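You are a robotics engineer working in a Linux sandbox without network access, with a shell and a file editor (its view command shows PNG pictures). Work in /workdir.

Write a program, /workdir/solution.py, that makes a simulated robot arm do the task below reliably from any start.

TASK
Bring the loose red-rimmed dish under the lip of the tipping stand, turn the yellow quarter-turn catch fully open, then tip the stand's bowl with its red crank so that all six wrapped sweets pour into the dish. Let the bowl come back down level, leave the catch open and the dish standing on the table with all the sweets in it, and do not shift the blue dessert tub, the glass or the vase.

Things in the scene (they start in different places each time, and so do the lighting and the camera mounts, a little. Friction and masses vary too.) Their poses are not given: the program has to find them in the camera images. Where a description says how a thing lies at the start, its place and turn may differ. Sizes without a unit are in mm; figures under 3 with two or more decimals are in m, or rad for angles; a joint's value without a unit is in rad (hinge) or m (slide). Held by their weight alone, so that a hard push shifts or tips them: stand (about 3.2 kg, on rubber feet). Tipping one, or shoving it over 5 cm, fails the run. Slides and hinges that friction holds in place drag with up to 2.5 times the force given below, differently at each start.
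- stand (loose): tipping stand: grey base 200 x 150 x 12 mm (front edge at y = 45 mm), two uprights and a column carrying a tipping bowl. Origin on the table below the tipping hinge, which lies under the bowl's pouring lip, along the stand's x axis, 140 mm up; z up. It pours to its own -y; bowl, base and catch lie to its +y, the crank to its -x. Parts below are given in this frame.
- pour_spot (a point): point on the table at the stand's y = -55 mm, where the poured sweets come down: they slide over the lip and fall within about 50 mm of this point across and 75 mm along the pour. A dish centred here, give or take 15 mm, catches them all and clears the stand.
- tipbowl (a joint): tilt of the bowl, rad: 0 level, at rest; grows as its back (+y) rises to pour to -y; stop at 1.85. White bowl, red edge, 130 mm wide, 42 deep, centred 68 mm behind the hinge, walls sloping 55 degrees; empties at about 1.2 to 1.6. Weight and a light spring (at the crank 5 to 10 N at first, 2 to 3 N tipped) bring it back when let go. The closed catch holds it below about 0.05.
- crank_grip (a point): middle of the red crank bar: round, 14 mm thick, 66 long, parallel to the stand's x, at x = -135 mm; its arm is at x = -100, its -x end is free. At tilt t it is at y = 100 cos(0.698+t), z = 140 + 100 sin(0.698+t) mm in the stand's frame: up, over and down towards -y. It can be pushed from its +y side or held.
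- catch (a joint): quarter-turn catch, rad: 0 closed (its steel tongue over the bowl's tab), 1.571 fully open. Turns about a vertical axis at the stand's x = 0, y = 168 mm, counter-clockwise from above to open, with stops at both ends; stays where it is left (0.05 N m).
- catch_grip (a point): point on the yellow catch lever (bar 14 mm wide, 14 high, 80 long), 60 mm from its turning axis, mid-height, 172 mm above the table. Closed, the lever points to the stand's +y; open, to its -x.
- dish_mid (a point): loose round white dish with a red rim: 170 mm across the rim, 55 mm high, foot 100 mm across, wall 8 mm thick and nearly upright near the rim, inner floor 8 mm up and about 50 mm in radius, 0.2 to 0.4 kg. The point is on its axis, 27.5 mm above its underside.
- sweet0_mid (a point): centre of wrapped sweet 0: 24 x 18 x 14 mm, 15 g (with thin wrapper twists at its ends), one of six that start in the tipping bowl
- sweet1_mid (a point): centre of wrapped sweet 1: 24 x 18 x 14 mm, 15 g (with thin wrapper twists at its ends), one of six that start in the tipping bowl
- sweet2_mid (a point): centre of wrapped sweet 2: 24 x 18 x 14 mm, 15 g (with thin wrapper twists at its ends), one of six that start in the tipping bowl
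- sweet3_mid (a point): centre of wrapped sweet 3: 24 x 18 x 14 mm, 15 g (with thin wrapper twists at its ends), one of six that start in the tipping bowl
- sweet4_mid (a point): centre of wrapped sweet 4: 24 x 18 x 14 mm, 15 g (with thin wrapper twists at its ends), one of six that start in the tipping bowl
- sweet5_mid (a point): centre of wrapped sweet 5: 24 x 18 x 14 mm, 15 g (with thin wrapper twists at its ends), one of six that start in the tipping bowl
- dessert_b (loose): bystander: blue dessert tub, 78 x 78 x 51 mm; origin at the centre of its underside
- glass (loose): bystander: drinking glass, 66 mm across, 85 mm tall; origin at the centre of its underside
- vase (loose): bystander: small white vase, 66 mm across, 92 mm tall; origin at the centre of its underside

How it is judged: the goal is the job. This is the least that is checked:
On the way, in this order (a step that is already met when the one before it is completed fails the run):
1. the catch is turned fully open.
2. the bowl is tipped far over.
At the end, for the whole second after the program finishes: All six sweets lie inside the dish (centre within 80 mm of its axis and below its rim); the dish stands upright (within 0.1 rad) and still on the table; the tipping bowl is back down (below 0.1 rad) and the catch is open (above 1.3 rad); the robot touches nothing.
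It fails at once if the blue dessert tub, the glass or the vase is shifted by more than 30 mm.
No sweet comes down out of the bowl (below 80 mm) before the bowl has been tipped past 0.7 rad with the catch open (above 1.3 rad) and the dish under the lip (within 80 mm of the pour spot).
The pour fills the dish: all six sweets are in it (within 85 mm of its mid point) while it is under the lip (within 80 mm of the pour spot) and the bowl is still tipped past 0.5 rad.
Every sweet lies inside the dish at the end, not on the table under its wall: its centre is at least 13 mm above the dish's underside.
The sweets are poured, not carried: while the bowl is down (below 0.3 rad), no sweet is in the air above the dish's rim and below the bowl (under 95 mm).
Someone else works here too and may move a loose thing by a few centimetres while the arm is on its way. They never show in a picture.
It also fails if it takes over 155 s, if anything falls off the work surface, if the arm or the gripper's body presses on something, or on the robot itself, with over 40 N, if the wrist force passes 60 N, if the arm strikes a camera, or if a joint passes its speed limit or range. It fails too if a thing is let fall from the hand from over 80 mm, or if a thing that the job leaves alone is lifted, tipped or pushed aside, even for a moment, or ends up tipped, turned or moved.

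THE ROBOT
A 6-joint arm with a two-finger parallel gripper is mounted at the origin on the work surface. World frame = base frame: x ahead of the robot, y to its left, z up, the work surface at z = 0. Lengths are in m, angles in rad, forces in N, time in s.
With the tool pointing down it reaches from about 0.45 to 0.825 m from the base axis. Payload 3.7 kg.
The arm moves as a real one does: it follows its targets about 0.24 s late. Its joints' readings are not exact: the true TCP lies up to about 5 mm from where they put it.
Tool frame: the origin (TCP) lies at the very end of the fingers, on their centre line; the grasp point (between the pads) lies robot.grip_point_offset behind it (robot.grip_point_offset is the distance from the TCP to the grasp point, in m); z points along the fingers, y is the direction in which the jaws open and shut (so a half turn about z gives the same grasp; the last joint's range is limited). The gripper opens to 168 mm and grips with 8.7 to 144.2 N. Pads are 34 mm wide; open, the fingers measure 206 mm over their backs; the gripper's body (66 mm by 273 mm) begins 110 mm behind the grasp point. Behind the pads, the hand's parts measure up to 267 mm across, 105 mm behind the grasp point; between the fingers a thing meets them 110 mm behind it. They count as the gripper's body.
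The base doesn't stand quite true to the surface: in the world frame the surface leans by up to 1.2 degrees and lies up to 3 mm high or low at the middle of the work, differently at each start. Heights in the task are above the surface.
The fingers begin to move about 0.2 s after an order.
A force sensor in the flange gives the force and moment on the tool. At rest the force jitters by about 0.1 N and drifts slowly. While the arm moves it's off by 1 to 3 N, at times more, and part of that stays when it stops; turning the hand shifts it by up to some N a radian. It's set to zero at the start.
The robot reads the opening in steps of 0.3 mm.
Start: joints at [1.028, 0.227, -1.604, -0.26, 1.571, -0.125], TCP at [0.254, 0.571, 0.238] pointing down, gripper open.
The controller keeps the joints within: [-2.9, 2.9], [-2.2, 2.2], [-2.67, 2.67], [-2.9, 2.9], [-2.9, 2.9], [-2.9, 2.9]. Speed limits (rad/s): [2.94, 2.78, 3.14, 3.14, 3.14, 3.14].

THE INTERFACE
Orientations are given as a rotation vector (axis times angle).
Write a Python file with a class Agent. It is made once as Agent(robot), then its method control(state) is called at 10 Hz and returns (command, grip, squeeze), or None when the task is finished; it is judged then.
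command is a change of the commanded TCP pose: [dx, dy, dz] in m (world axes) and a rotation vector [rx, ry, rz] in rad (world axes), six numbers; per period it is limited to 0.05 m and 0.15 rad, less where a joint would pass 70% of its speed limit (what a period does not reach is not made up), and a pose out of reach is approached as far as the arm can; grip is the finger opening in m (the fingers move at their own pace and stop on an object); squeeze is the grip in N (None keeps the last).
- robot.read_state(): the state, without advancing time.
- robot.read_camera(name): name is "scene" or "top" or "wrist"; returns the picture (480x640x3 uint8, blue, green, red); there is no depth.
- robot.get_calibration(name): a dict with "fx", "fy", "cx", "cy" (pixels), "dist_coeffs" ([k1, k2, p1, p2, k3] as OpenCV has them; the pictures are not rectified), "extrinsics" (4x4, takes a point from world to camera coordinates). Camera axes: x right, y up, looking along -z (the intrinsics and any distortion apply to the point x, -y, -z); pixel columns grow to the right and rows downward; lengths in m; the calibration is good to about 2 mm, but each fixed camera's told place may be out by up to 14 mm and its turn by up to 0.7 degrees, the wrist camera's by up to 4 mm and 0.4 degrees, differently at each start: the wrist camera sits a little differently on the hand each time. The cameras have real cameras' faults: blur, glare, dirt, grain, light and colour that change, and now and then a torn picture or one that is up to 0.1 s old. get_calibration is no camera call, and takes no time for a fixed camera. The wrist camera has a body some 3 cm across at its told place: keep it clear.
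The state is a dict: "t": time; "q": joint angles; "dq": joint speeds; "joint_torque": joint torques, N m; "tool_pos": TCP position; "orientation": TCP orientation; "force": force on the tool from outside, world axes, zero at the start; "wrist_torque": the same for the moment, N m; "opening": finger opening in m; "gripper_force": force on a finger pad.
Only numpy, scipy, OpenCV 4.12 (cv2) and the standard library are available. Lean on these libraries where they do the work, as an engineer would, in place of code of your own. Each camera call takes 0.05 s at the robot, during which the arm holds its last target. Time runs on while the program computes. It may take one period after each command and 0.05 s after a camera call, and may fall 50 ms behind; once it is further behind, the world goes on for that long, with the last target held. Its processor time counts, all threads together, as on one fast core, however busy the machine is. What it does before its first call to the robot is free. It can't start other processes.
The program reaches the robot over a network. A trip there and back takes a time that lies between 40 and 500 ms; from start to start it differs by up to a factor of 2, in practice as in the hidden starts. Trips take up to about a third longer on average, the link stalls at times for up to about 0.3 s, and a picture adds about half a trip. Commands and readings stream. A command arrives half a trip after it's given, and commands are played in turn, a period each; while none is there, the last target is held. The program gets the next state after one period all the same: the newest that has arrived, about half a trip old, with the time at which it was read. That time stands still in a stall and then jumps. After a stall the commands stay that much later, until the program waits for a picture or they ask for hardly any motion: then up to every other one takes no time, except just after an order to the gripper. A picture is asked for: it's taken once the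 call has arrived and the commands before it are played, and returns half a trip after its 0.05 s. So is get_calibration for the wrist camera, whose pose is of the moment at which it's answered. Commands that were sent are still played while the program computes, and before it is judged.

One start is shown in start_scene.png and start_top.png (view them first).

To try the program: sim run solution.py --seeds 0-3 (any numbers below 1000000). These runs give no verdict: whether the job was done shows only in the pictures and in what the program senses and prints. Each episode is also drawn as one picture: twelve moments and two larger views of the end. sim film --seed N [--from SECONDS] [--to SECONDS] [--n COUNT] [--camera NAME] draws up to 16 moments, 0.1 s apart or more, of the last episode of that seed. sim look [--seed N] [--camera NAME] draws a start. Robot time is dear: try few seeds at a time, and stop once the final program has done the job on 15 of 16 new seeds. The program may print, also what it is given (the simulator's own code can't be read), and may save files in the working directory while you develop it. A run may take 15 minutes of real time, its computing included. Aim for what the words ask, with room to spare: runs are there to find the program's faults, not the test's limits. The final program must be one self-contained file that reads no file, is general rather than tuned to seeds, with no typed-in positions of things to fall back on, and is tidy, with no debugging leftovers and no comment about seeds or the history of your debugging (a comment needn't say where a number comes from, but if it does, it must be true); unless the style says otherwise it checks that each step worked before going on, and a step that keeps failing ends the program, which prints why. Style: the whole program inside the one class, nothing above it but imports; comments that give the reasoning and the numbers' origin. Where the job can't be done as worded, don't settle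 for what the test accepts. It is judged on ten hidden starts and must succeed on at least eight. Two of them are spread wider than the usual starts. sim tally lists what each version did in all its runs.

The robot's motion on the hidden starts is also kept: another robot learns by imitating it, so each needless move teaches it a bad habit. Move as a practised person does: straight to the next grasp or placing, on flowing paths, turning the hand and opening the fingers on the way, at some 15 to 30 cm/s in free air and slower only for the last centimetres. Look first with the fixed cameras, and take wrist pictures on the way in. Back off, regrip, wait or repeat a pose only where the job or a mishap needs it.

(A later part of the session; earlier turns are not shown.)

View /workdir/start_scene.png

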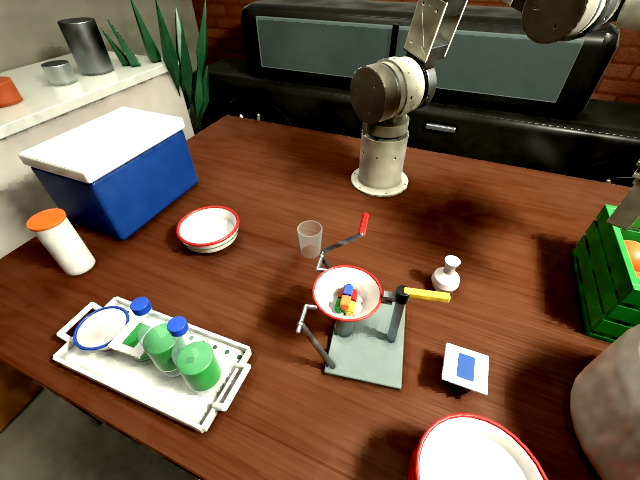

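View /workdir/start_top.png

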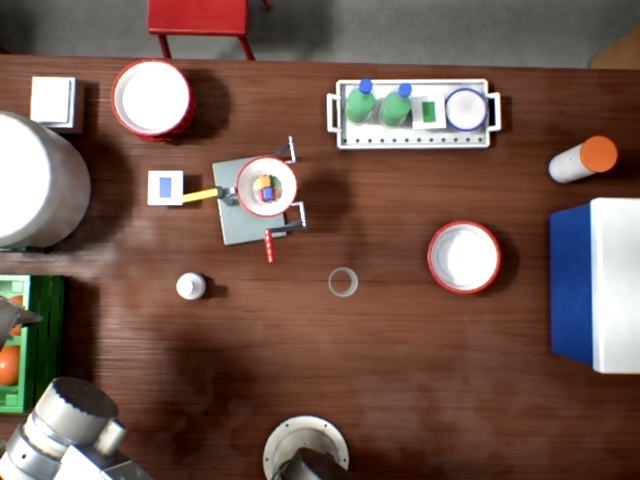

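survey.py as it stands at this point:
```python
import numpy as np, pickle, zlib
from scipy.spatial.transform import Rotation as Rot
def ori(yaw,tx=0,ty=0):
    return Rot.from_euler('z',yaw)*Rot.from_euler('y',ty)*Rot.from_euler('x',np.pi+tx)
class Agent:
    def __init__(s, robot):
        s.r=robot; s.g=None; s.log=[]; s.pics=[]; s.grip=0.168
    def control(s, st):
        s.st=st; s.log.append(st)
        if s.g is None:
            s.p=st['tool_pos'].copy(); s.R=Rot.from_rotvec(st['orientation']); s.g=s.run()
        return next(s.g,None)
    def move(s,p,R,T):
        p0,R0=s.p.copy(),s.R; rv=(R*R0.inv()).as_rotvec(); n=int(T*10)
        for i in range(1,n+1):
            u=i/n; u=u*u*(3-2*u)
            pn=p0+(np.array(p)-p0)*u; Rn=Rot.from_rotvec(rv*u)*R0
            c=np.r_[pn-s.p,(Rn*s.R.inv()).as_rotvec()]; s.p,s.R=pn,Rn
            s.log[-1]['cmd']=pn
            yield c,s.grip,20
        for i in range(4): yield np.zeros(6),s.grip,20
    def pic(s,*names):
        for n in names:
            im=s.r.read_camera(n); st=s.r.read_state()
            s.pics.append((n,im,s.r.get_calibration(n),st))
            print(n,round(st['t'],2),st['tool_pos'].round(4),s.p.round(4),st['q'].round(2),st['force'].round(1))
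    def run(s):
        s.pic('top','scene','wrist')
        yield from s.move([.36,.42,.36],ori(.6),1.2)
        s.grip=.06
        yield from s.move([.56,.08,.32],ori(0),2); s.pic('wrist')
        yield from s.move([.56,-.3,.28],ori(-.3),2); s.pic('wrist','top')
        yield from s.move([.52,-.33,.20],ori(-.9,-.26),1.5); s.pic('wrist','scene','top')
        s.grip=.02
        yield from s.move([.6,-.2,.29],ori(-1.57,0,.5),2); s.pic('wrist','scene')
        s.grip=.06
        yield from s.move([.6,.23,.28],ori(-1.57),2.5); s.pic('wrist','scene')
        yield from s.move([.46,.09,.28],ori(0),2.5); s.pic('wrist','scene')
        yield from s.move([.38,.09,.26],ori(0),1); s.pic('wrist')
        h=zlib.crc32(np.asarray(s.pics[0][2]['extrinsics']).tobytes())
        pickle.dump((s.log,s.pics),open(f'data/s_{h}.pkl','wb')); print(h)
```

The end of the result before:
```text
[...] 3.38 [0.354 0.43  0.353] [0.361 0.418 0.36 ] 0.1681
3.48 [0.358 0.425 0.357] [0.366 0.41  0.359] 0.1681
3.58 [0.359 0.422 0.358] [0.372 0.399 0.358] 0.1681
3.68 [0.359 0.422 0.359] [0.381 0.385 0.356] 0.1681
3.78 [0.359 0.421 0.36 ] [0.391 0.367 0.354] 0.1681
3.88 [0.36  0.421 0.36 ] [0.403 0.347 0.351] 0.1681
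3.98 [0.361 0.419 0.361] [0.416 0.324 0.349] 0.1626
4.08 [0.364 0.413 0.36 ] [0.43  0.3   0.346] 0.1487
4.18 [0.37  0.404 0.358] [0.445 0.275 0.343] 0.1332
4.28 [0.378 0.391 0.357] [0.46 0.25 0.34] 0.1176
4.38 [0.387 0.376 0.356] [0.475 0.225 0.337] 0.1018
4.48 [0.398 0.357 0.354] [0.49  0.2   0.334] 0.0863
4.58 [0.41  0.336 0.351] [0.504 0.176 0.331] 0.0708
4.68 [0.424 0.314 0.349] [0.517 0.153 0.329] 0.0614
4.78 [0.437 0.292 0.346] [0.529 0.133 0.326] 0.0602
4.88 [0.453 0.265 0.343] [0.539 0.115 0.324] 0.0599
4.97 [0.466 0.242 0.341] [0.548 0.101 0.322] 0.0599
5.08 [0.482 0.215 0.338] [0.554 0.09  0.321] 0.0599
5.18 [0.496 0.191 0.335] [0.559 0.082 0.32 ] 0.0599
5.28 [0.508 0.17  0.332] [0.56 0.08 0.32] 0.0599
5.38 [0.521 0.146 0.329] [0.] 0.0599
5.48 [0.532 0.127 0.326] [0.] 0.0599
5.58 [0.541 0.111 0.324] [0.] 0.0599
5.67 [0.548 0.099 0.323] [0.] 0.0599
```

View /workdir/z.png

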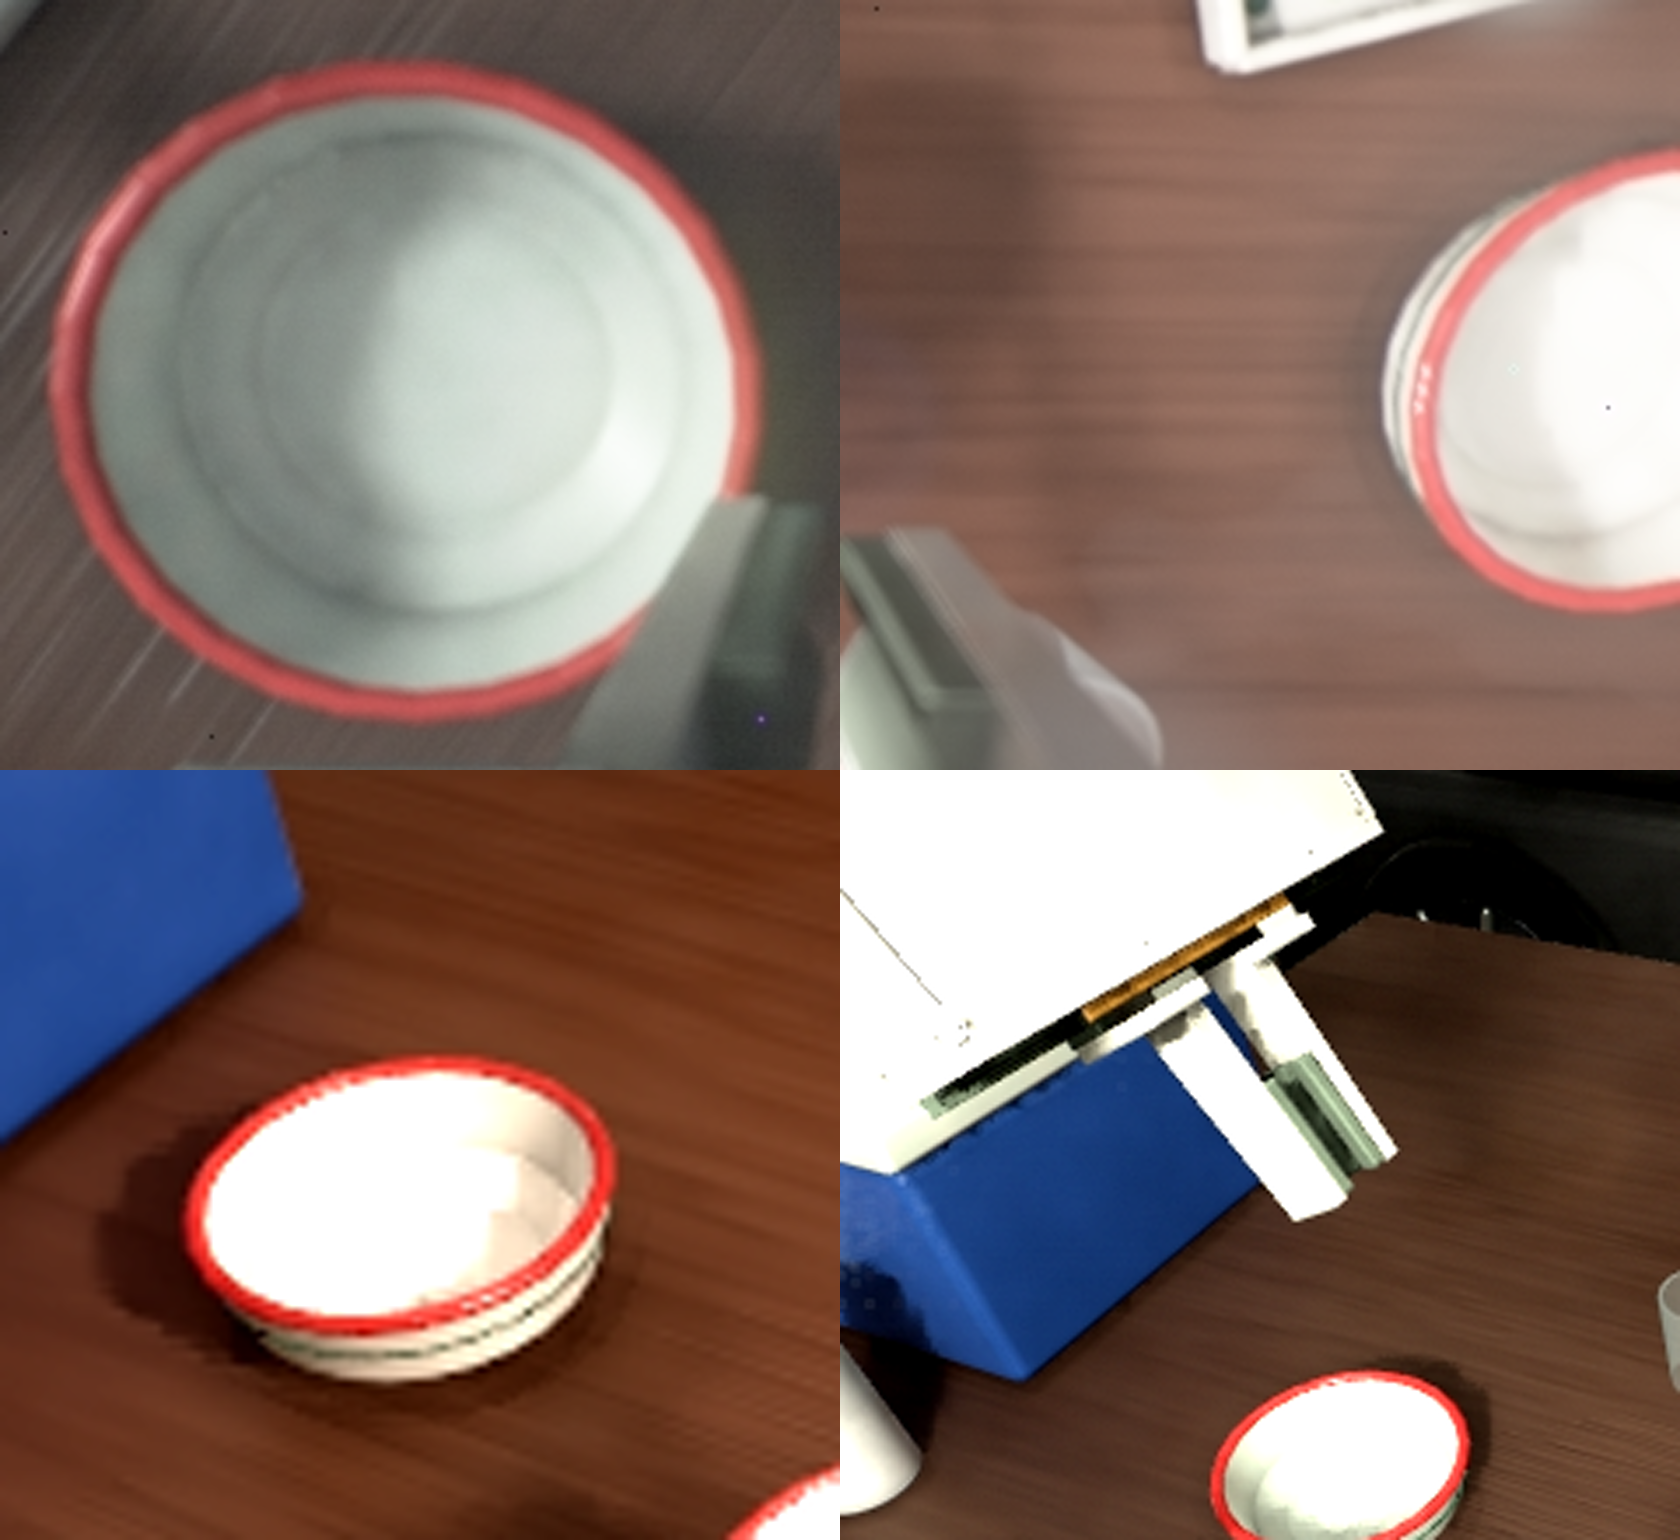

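```bash
cd /workdir; cat > vis.py <<'E'
from types import SimpleNamespace
import cv2
import numpy as np
from scipy.optimize import least_squares
from scipy.spatial.transform import Rotation


class Agent:
    DISH_R, DISH_Z, DISH_W = 0.0805, 0.051, 0.009
    BOWL_R, BOWL_Z, BOWL_W, BOWL_Y = 0.065, 0.150, 0.006, 0.068
    HINGE_Z = 0.140
    CATCH_Y, CATCH_Z = 0.168, 0.172
    BAR_W = 0.014

    def make_view(self, image, calibration, world_to_camera):
        b, g, r = cv2.split(cv2.GaussianBlur(image, (0, 0), 0.8).astype(np.float32))
        to_cv = np.diag([1.0, -1.0, -1.0]) @ np.asarray(world_to_camera)[:3]
        return SimpleNamespace(
            image=image, lens=calibration, rotation=to_cv[:, :3], shift=to_cv[:, 3],
            eye=-to_cv[:, :3].T @ to_cv[:, 3],
            red=r - g - 0.5 * np.abs(g - b), yellow=np.minimum(r, g) - b - 0.5 * np.abs(r - g))

    @staticmethod
    def project(view, points):
        c = points @ view.rotation.T + view.shift
        depth = np.maximum(c[..., 2], 1e-3)
        x, y = np.clip(c[..., 0] / depth, -1.2, 1.2), np.clip(c[..., 1] / depth, -1.0, 1.0)
        k1, k2, p1, p2, k3 = view.lens["dist_coeffs"]
        s = x * x + y * y
        radial = 1 + s * (k1 + s * (k2 + s * k3))
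        u = x * radial + 2 * p1 * x * y + p2 * (s + 2 * x * x)
        v = y * radial + 2 * p2 * x * y + p1 * (s + 2 * y * y)
        return np.stack([view.lens["fx"] * u + view.lens["cx"], view.lens["fy"] * v + view.lens["cy"]], -1)

    def sample(self, view, channel, points):
        pixels = self.project(view, points).astype(np.float32)
        return cv2.remap(getattr(view, channel), pixels, None, cv2.INTER_LINEAR, borderMode=cv2.BORDER_REPLICATE)

    @staticmethod
    def place(pose, points):
        c, s = np.cos(pose[3]), np.sin(pose[3])
        return np.asarray(points) @ np.array([[c, s, 0], [-s, c, 0], [0, 0, 1]]) + pose[:3]

    @staticmethod
    def ring(radius, y, z, width):
        a = np.linspace(0, 2 * np.pi, 48, endpoint=False)
        across = np.c_[np.cos(a), np.sin(a), 0 * a]
        return SimpleNamespace(points=radius * across + [0, y, z], across=across, width=width, colour="red", radius=radius, centre=np.array([0,y,z]))

    def bar(self, start, end, colour):
        along = np.subtract(end, start)
        across = np.cross(along / np.linalg.norm(along), [0, 0, 1])
        return SimpleNamespace(points=np.linspace(start, end, 12), across=np.tile(across, (12, 1)), width=self.BAR_W, colour=colour)

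    def crank_point(self, tilt, x):
        return np.array([x, 0.1 * np.cos(0.698 + tilt), self.HINGE_Z + 0.1 * np.sin(0.698 + tilt)])

    def lever_point(self, angle, radius):
        return np.array([-radius * np.sin(angle), self.CATCH_Y + radius * np.cos(angle), self.CATCH_Z])

    def lever(self, angle):
        return self.bar(self.lever_point(angle, 0.022), self.lever_point(angle, 0.074), "yellow")

    def dish_model(self):
        return [self.ring(self.DISH_R, 0, self.DISH_Z, self.DISH_W)]

    def stand_model(self, catch):
        parts = [self.ring(self.BOWL_R, self.BOWL_Y, self.BOWL_Z, self.BOWL_W),
                 self.bar(self.crank_point(0, -0.162), self.crank_point(0, -0.110), "red")]
        return parts if catch is None else parts + [self.lever(catch)]

    def stripe_score(self, view, part, poses):
        """0..1 for each pose"""
        flank = (0.5 * part.width + 0.007) * part.across
        lines = np.concatenate([part.points, part.points + flank, part.points - flank])
        values = self.sample(view, part.colour, np.array([self.place(p, lines) for p in poses]))
        middle, left, right = np.split(values, 3, axis=1)
        return np.tanh(np.maximum(middle - np.maximum(left, right), 0) / 25).mean(axis=1)

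    def ring_candidates(self, view, ring, centre, reach, count):
        step = 0.0025
        half = int((ring.radius + 0.015) / step)
        n = int(reach / step) + half
        offsets = step * np.arange(-n, n + 1)
        x, y = np.meshgrid(centre[0] + offsets, centre[1] + offsets, indexing="ij")
        plan = self.sample(view, "red", np.stack([x, y, np.full_like(x, centre[2])], -1))
        thin = np.tanh(cv2.morphologyEx(plan, cv2.MORPH_TOPHAT, np.ones((9, 9), np.uint8)) / 40)
        off = np.hypot(*np.mgrid[-half:half + 1, -half:half + 1]) * step - ring.radius
        on, beside = np.abs(off) < 0.003, np.abs(np.abs(off) - 0.011) < 0.003
        score = cv2.matchTemplate(thin, (on / on.sum() - beside / beside.sum()).astype(np.float32), cv2.TM_CCORR)
        found = []
        for _ in range(count):
            _, best, _, (j, i) = cv2.minMaxLoc(score)
            found.append(np.array([x[i + half, 0], y[0, j + half], centre[2]]))
            cv2.circle(score, (j, i), 12, -1, -1)
        return found

    def trace(self, view, part, pose):
        """Stripe's middle line"""
        offsets = np.arange(-0.016, 0.01601, 0.0005)
        points = self.place(pose, part.points[:, None] + offsets[:, None] * part.across[:, None])
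        profiles = self.sample(view, part.colour, points)
        near = np.abs(offsets) < 0.0065
        kept, seen = [], []
        for i, profile in enumerate(profiles):
            top = np.argmax(np.where(near, profile, -np.inf))
            floors = profile[:top + 1].min(), profile[top:].min()
            if profile[top] - max(floors) < 10:
                continue
            edges = []
            for sign, floor in zip((-1, 1), floors):
                side, level = profile[top::sign], 0.5 * (profile[top] + floor)
                k = np.argmax(side < level)
                edges.append(offsets[top] + sign * 0.0005 * (k - (level - side[k]) / (side[k - 1] - side[k])))
            if 0.5 * part.width < edges[1] - edges[0] < part.width + 0.009:
                kept.append(i)
                seen.append(part.points[i] + np.mean(edges) * part.across[i])
        return np.array(kept, int), self.place(pose, np.reshape(seen, (-1, 3)))

    def refine(self, view, parts, pose, height_spread):
        prior = np.array(pose, float)
        for _ in range(2):
            traces = [self.trace(view, part, pose) for part in parts]
            points = np.concatenate([part.points[k] for part, (k, _) in zip(parts, traces)])
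            across = np.concatenate([part.across[k] for part, (k, _) in zip(parts, traces)])
            rays = np.concatenate([seen for _, seen in traces]) - view.eye

            def misses(p):
                model = self.place(p, points)
                hit = view.eye + rays * ((model[:, 2] - view.eye[2]) / rays[:, 2])[:, None]
                return np.sum((hit - model) * self.place([0, 0, 0, p[3]], across), axis=1)

            def cost(p):
                return np.r_[misses(p) / 0.001, (p - prior) / [0.05, 0.05, height_spread, 0.2]]

            pose = least_squares(cost, pose, loss="soft_l1", x_scale=[1, 1, 1, 10]).x
        good = np.split(np.abs(misses(pose)) < 0.0025, np.cumsum([len(k) for k, _ in traces])[:-1])
        self.rms=np.median(np.abs(misses(pose))) if len(points) else 0
        self.traces=traces
        return pose, [g.sum() / len(part.points) for g, part in zip(good, parts)]

    def find_stand(self, view, guess, reach, turn, catch, height_spread):
        parts = self.stand_model(catch)
        bowl = parts[0]
        best, best_score = None, -1
        yaws = guess[3] + np.arange(-turn, turn, 0.03)
        for centre in self.ring_candidates(view, bowl, self.place(guess, bowl.centre), reach, 3):
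            poses = [np.r_[centre - self.place([0, 0, 0, yaw], bowl.centre), yaw] for yaw in yaws]
            scores = sum(self.stripe_score(view, part, poses) for part in parts)
            if scores.max() > best_score:
                best, best_score = poses[scores.argmax()], scores.max()
        return self.refine(view, parts, best, height_spread)

    def find_dish(self, view, guess, reach, height_spread, stand):
        rim, = parts = self.dish_model()
        fits = []
        bowl = self.place(stand, [0, self.BOWL_Y, self.BOWL_Z])
        for centre in self.ring_candidates(view, rim, self.place(guess, rim.centre), reach, 4 if reach > 0.1 else 1):
            behind = view.eye + (centre - view.eye) * (bowl[2] - view.eye[2]) / (centre[2] - view.eye[2])
            if np.hypot(*centre[:2]) < 0.85 and np.linalg.norm(behind - bowl) > 0.04:
                fits.append(self.refine(view, parts, np.r_[centre - rim.centre, 0], height_spread))
        return max(fits, key=lambda fit: fit[1][0], default=(guess, [0]))
E
cat > t1.py <<'E'
import pickle,numpy as np,time,cv2
from vis import Agent
np.set_printoptions(precision=4,suppress=True,linewidth=150)
A=Agent()
for h in (3247654858,187800366,2583051834):
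    log,p=pickle.load(open(f'data/s_{h}.pkl','rb')); print(h)
    S=D=None
    for i,(n,im,cal,st) in enumerate(p):
        t=time.time(); v=A.make_view(im,cal,cal['extrinsics'])
        if n!='wrist':
            s,q=A.find_stand(v,np.array([.55,0,0,0]),.5,np.pi,0,.002); r1=A.rms
            if i==1:S=s
            d,qd=A.find_dish(v,np.array([.55,0,0,0]),.5,.002,s)
            if i==1:D=d
        else:
            s,q=A.find_stand(v,S,.06,.25,0,.008); r1=A.rms
            d,qd=A.find_dish(v,D,.06,.008,S)
        print(i,n,s,np.round(q,2),round(r1*1e3,2),d[:3],np.round(qd,2),round(A.rms*1e3,2),round(time.time()-t,3))
E
python3 t1.py
```

```text
3247654858
0 top [ 0.6098  0.021  -0.0212  0.0534] [1. 1. 1.] 0.36 [ 0.5873 -0.249   0.    ] [1.] 0.21 0.172
1 scene [ 0.6236 -0.0014 -0.0132  0.0571] [1.   1.   0.92] 0.65 [ 0.6083 -0.2669  0.    ] [0.98] 0.59 0.163
2 wrist [ 0.6804 -0.0114 -0.0132  0.0471] [0. 0. 0.] 0.0 [ 0.5483 -0.3269  0.    ] [0.] 0.0 0.026
3 wrist [ 0.6209  0.0078 -0.0064  0.0576] [1. 1. 1.] 0.37 [ 0.5987 -0.2677  0.0005] [0.67] 0.22 0.066
4 wrist [ 0.6253  0.0313 -0.0261  0.0783] [0.27 0.   0.  ] 2.03 [ 0.6024 -0.264   0.0028] [1.] 0.15 0.069
5 top [ 0.6111  0.0215 -0.0258  0.0543] [1. 1. 1.] 0.35 [ 0.5878 -0.2491  0.    ] [0.67] 1.49 0.156
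6 wrist [ 0.5593 -0.0264 -0.0132 -0.0429] [0. 0. 0.] 0.0 [ 0.6059 -0.2642  0.0043] [0.94] 0.14 0.065
7 scene [ 0.6232 -0.0015 -0.0137  0.0569] [1.   1.   0.92] 0.71 [ 0.6084 -0.2669  0.    ] [1.] 0.58 0.163
8 top [ 0.6111  0.0215 -0.0259  0.0542] [1. 1. 1.] 0.32 [ 0.5876 -0.2485  0.0001] [0.48] 0.1 0.133
9 wrist [ 0.6411  0.0273 -0.0119  0.2255] [0.46 0.   0.  ] 0.58 [ 0.6057 -0.264   0.0005] [0.67] 0.25 0.076
10 scene [ 0.6233 -0.0014 -0.0137  0.0576] [1.   1.   0.83] 0.64 [ 0.6084 -0.2669  0.    ] [1.] 0.56 0.15
11 wrist [ 0.6255  0.0076 -0.0063  0.0631] [0.75 1.   1.  ] 0.14 [ 0.5982 -0.2453 -0.0049] [0.12] 2.14 0.051
12 scene [ 0.6232 -0.0008 -0.0143  0.0727] [1.   1.   0.17] 0.42 [ 0.6086 -0.2669  0.    ] [1.] 0.62 0.143
13 wrist [ 0.6223  0.0083 -0.0044  0.0577] [0.71 1.   1.  ] 0.19 [ 0.5996 -0.2717 -0.0091] [0.46] 0.84 0.046
14 scene [ 0.6228 -0.0015 -0.0143  0.0584] [1.   1.   0.83] 0.69 [ 0.6085 -0.2669  0.    ] [1.] 0.58 0.14
15 wrist [ 0.6272  0.0059 -0.0202  0.0567] [0.29 1.   0.  ] 0.2 [ 0.6248 -0.2646  0.0006] [0.19] 2.44 0.051
187800366
0 top [ 0.5701  0.0838 -0.0138  0.229 ] [1.   0.   0.33] 0.91 [ 0.546  -0.3056  0.    ] [1.] 0.81 0.158
1 scene [ 0.5793  0.0875 -0.0086  0.245 ] [0.94 0.5  0.33] 1.42 [ 0.5552 -0.2996 -0.    ] [1.] 0.72 0.119
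2 wrist [ 0.5145  0.0905 -0.0086  0.025 ] [0. 0. 0.] 0.0 [ 0.4977 -0.3446 -0.    ] [0.] 0.0 0.025
3 wrist [ 0.5733  0.0926 -0.0034  0.2613] [0.9 0.  1. ] 0.16 [ 0.5428 -0.2989  0.0004] [0.6] 0.24 0.049
4 wrist [ 0.5689  0.058  -0.0086  0.475 ] [0. 0. 0.] 0.0 [ 0.5477 -0.2937  0.0003] [0.96] 0.24 0.05
5 top [ 0.5704  0.0847 -0.0167  0.229 ] [0.96 0.17 0.42] 1.1 [ 0.546  -0.3055  0.    ] [0.56] 1.26 0.139
6 wrist [ 0.5552  0.0537 -0.0086  0.415 ] [0. 0. 0.] 0.0 [ 0.5501 -0.2922  0.0007] [0.88] 0.17 0.043
7 scene [ 0.5807  0.088  -0.008   0.2619] [0.88 0.08 0.92] 1.57 [ 0.5551 -0.2996 -0.    ] [1.] 0.61 0.108
8 top [ 0.5703  0.0843 -0.0156  0.2292] [0.98 0.   0.42] 0.95 [ 0.5458 -0.3048  0.0002] [0.42] 1.59 0.112
9 wrist [ 0.5844  0.1113 -0.0089  0.386 ] [0.12 0.   0.  ] 0.43 [ 0.548  -0.291   0.0005] [0.65] 0.27 0.041
10 scene [ 0.578   0.0867 -0.0098  0.2359] [1.   1.   0.67] 0.75 [ 0.5552 -0.2997 -0.    ] [1.] 0.73 0.125
11 wrist [ 0.569   0.0943 -0.0034  0.2014] [1. 1. 0.] 0.1 [ 0.5202 -0.3421 -0.    ] [0.] 0.0 0.026
12 scene [ 0.5781  0.0865 -0.0095  0.2337] [1.   1.   0.67] 0.73 [ 0.5549 -0.2996 -0.    ] [1.] 0.7 0.14
13 wrist [ 0.5726  0.0927 -0.0029  0.2531] [1. 0. 1.] 0.13 [ 0.544  -0.3153 -0.0257] [0.33] 0.63 0.044
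14 scene [ 0.5821  0.0859 -0.0056  0.232 ] [0.6  1.   0.92] 0.78 [ 0.5561 -0.2987  0.    ] [0.58] 0.57 0.128
15 wrist [ 0.5711  0.0918 -0.0021  0.2277] [0.6  0.92 0.67] 0.5 [ 0.6053 -0.2641  0.    ] [0.02] 0.0 0.038
2583051834
0 top [ 0.4507 -0.4035  0.0014 -0.0052] [0.25 0.   0.42] 1.52 [0.5192 0.1006 0.0001] [0.1] 1.04 0.1
1 scene [ 0.6097 -0.0899 -0.0089 -0.1788] [0.96 0.   0.33] 1.12 [ 0.4501 -0.3679  0.    ] [1.] 0.57 0.105
2 wrist [ 0.657  -0.0769 -0.0089 -0.2188] [0. 0. 0.] 0.0 [ 0.4426 -0.3104  0.    ] [0.] 0.0 0.018
3 wrist [ 0.6105 -0.084  -0.0065 -0.2505] [1.   0.75 0.  ] 0.42 [ 0.4405 -0.3712 -0.0146] [0.46] 1.17 0.035
4 wrist [ 0.6218 -0.0797 -0.011  -0.1275] [0.69 0.   0.  ] 0.33 [ 0.453  -0.3578  0.0005] [0.83] 0.22 0.047
5 top [ 0.5976 -0.0846  0.0008 -0.2287] [0.52 0.83 0.25] 0.84 [ 0.4432 -0.3575  0.    ] [0.38] 1.45 0.123
6 wrist [ 0.6135 -0.1298 -0.0089 -0.4288] [0. 0. 0.] 0.0 [ 0.4543 -0.3548  0.0015] [0.85] 0.26 0.054
7 scene [ 0.6102 -0.0893 -0.0078 -0.1827] [0.98 0.   0.5 ] 1.17 [ 0.4501 -0.3679  0.    ] [1.] 0.59 0.119
8 top [ 0.5984 -0.0855  0.0005 -0.242 ] [0.29 1.   0.58] 0.73 [ 0.4395 -0.3614 -0.    ] [0.21] 1.62 0.133
9 wrist [ 0.6158 -0.0718 -0.006  -0.2186] [0.83 0.   0.  ] 0.58 [ 0.4421 -0.3407 -0.0248] [0.4] 0.83 0.033
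10 scene [ 0.6086 -0.0907 -0.011  -0.1742] [0.96 0.   0.33] 1.08 [ 0.45   -0.3675  0.    ] [1.] 0.55 0.152
11 wrist [ 0.6151 -0.0792 -0.0145 -0.1867] [0.29 0.   0.75] 1.23 [ 0.5051 -0.3479  0.    ] [0.] 0.0 0.041
12 scene [ 0.6075 -0.0913 -0.0131 -0.1683] [0.96 0.   0.33] 0.95 [ 0.4501 -0.3675  0.    ] [0.94] 0.55 0.152
13 wrist [ 0.6128 -0.0824 -0.0009 -0.2289] [0.67 0.75 0.  ] 0.38 [ 0.4201 -0.3179  0.    ] [0.] 0.0 0.034
14 scene [ 0.6093 -0.0903 -0.0098 -0.1759] [0.96 0.   0.33] 1.11 [ 0.4501 -0.3678  0.    ] [1.] 0.57 0.136
15 wrist [ 0.5998 -0.0285  0.0261  0.118 ] [0.15 0.25 0.  ] 2.24 [ 0.4301 -0.3104  0.    ] [0.] 0.0 0.025
```

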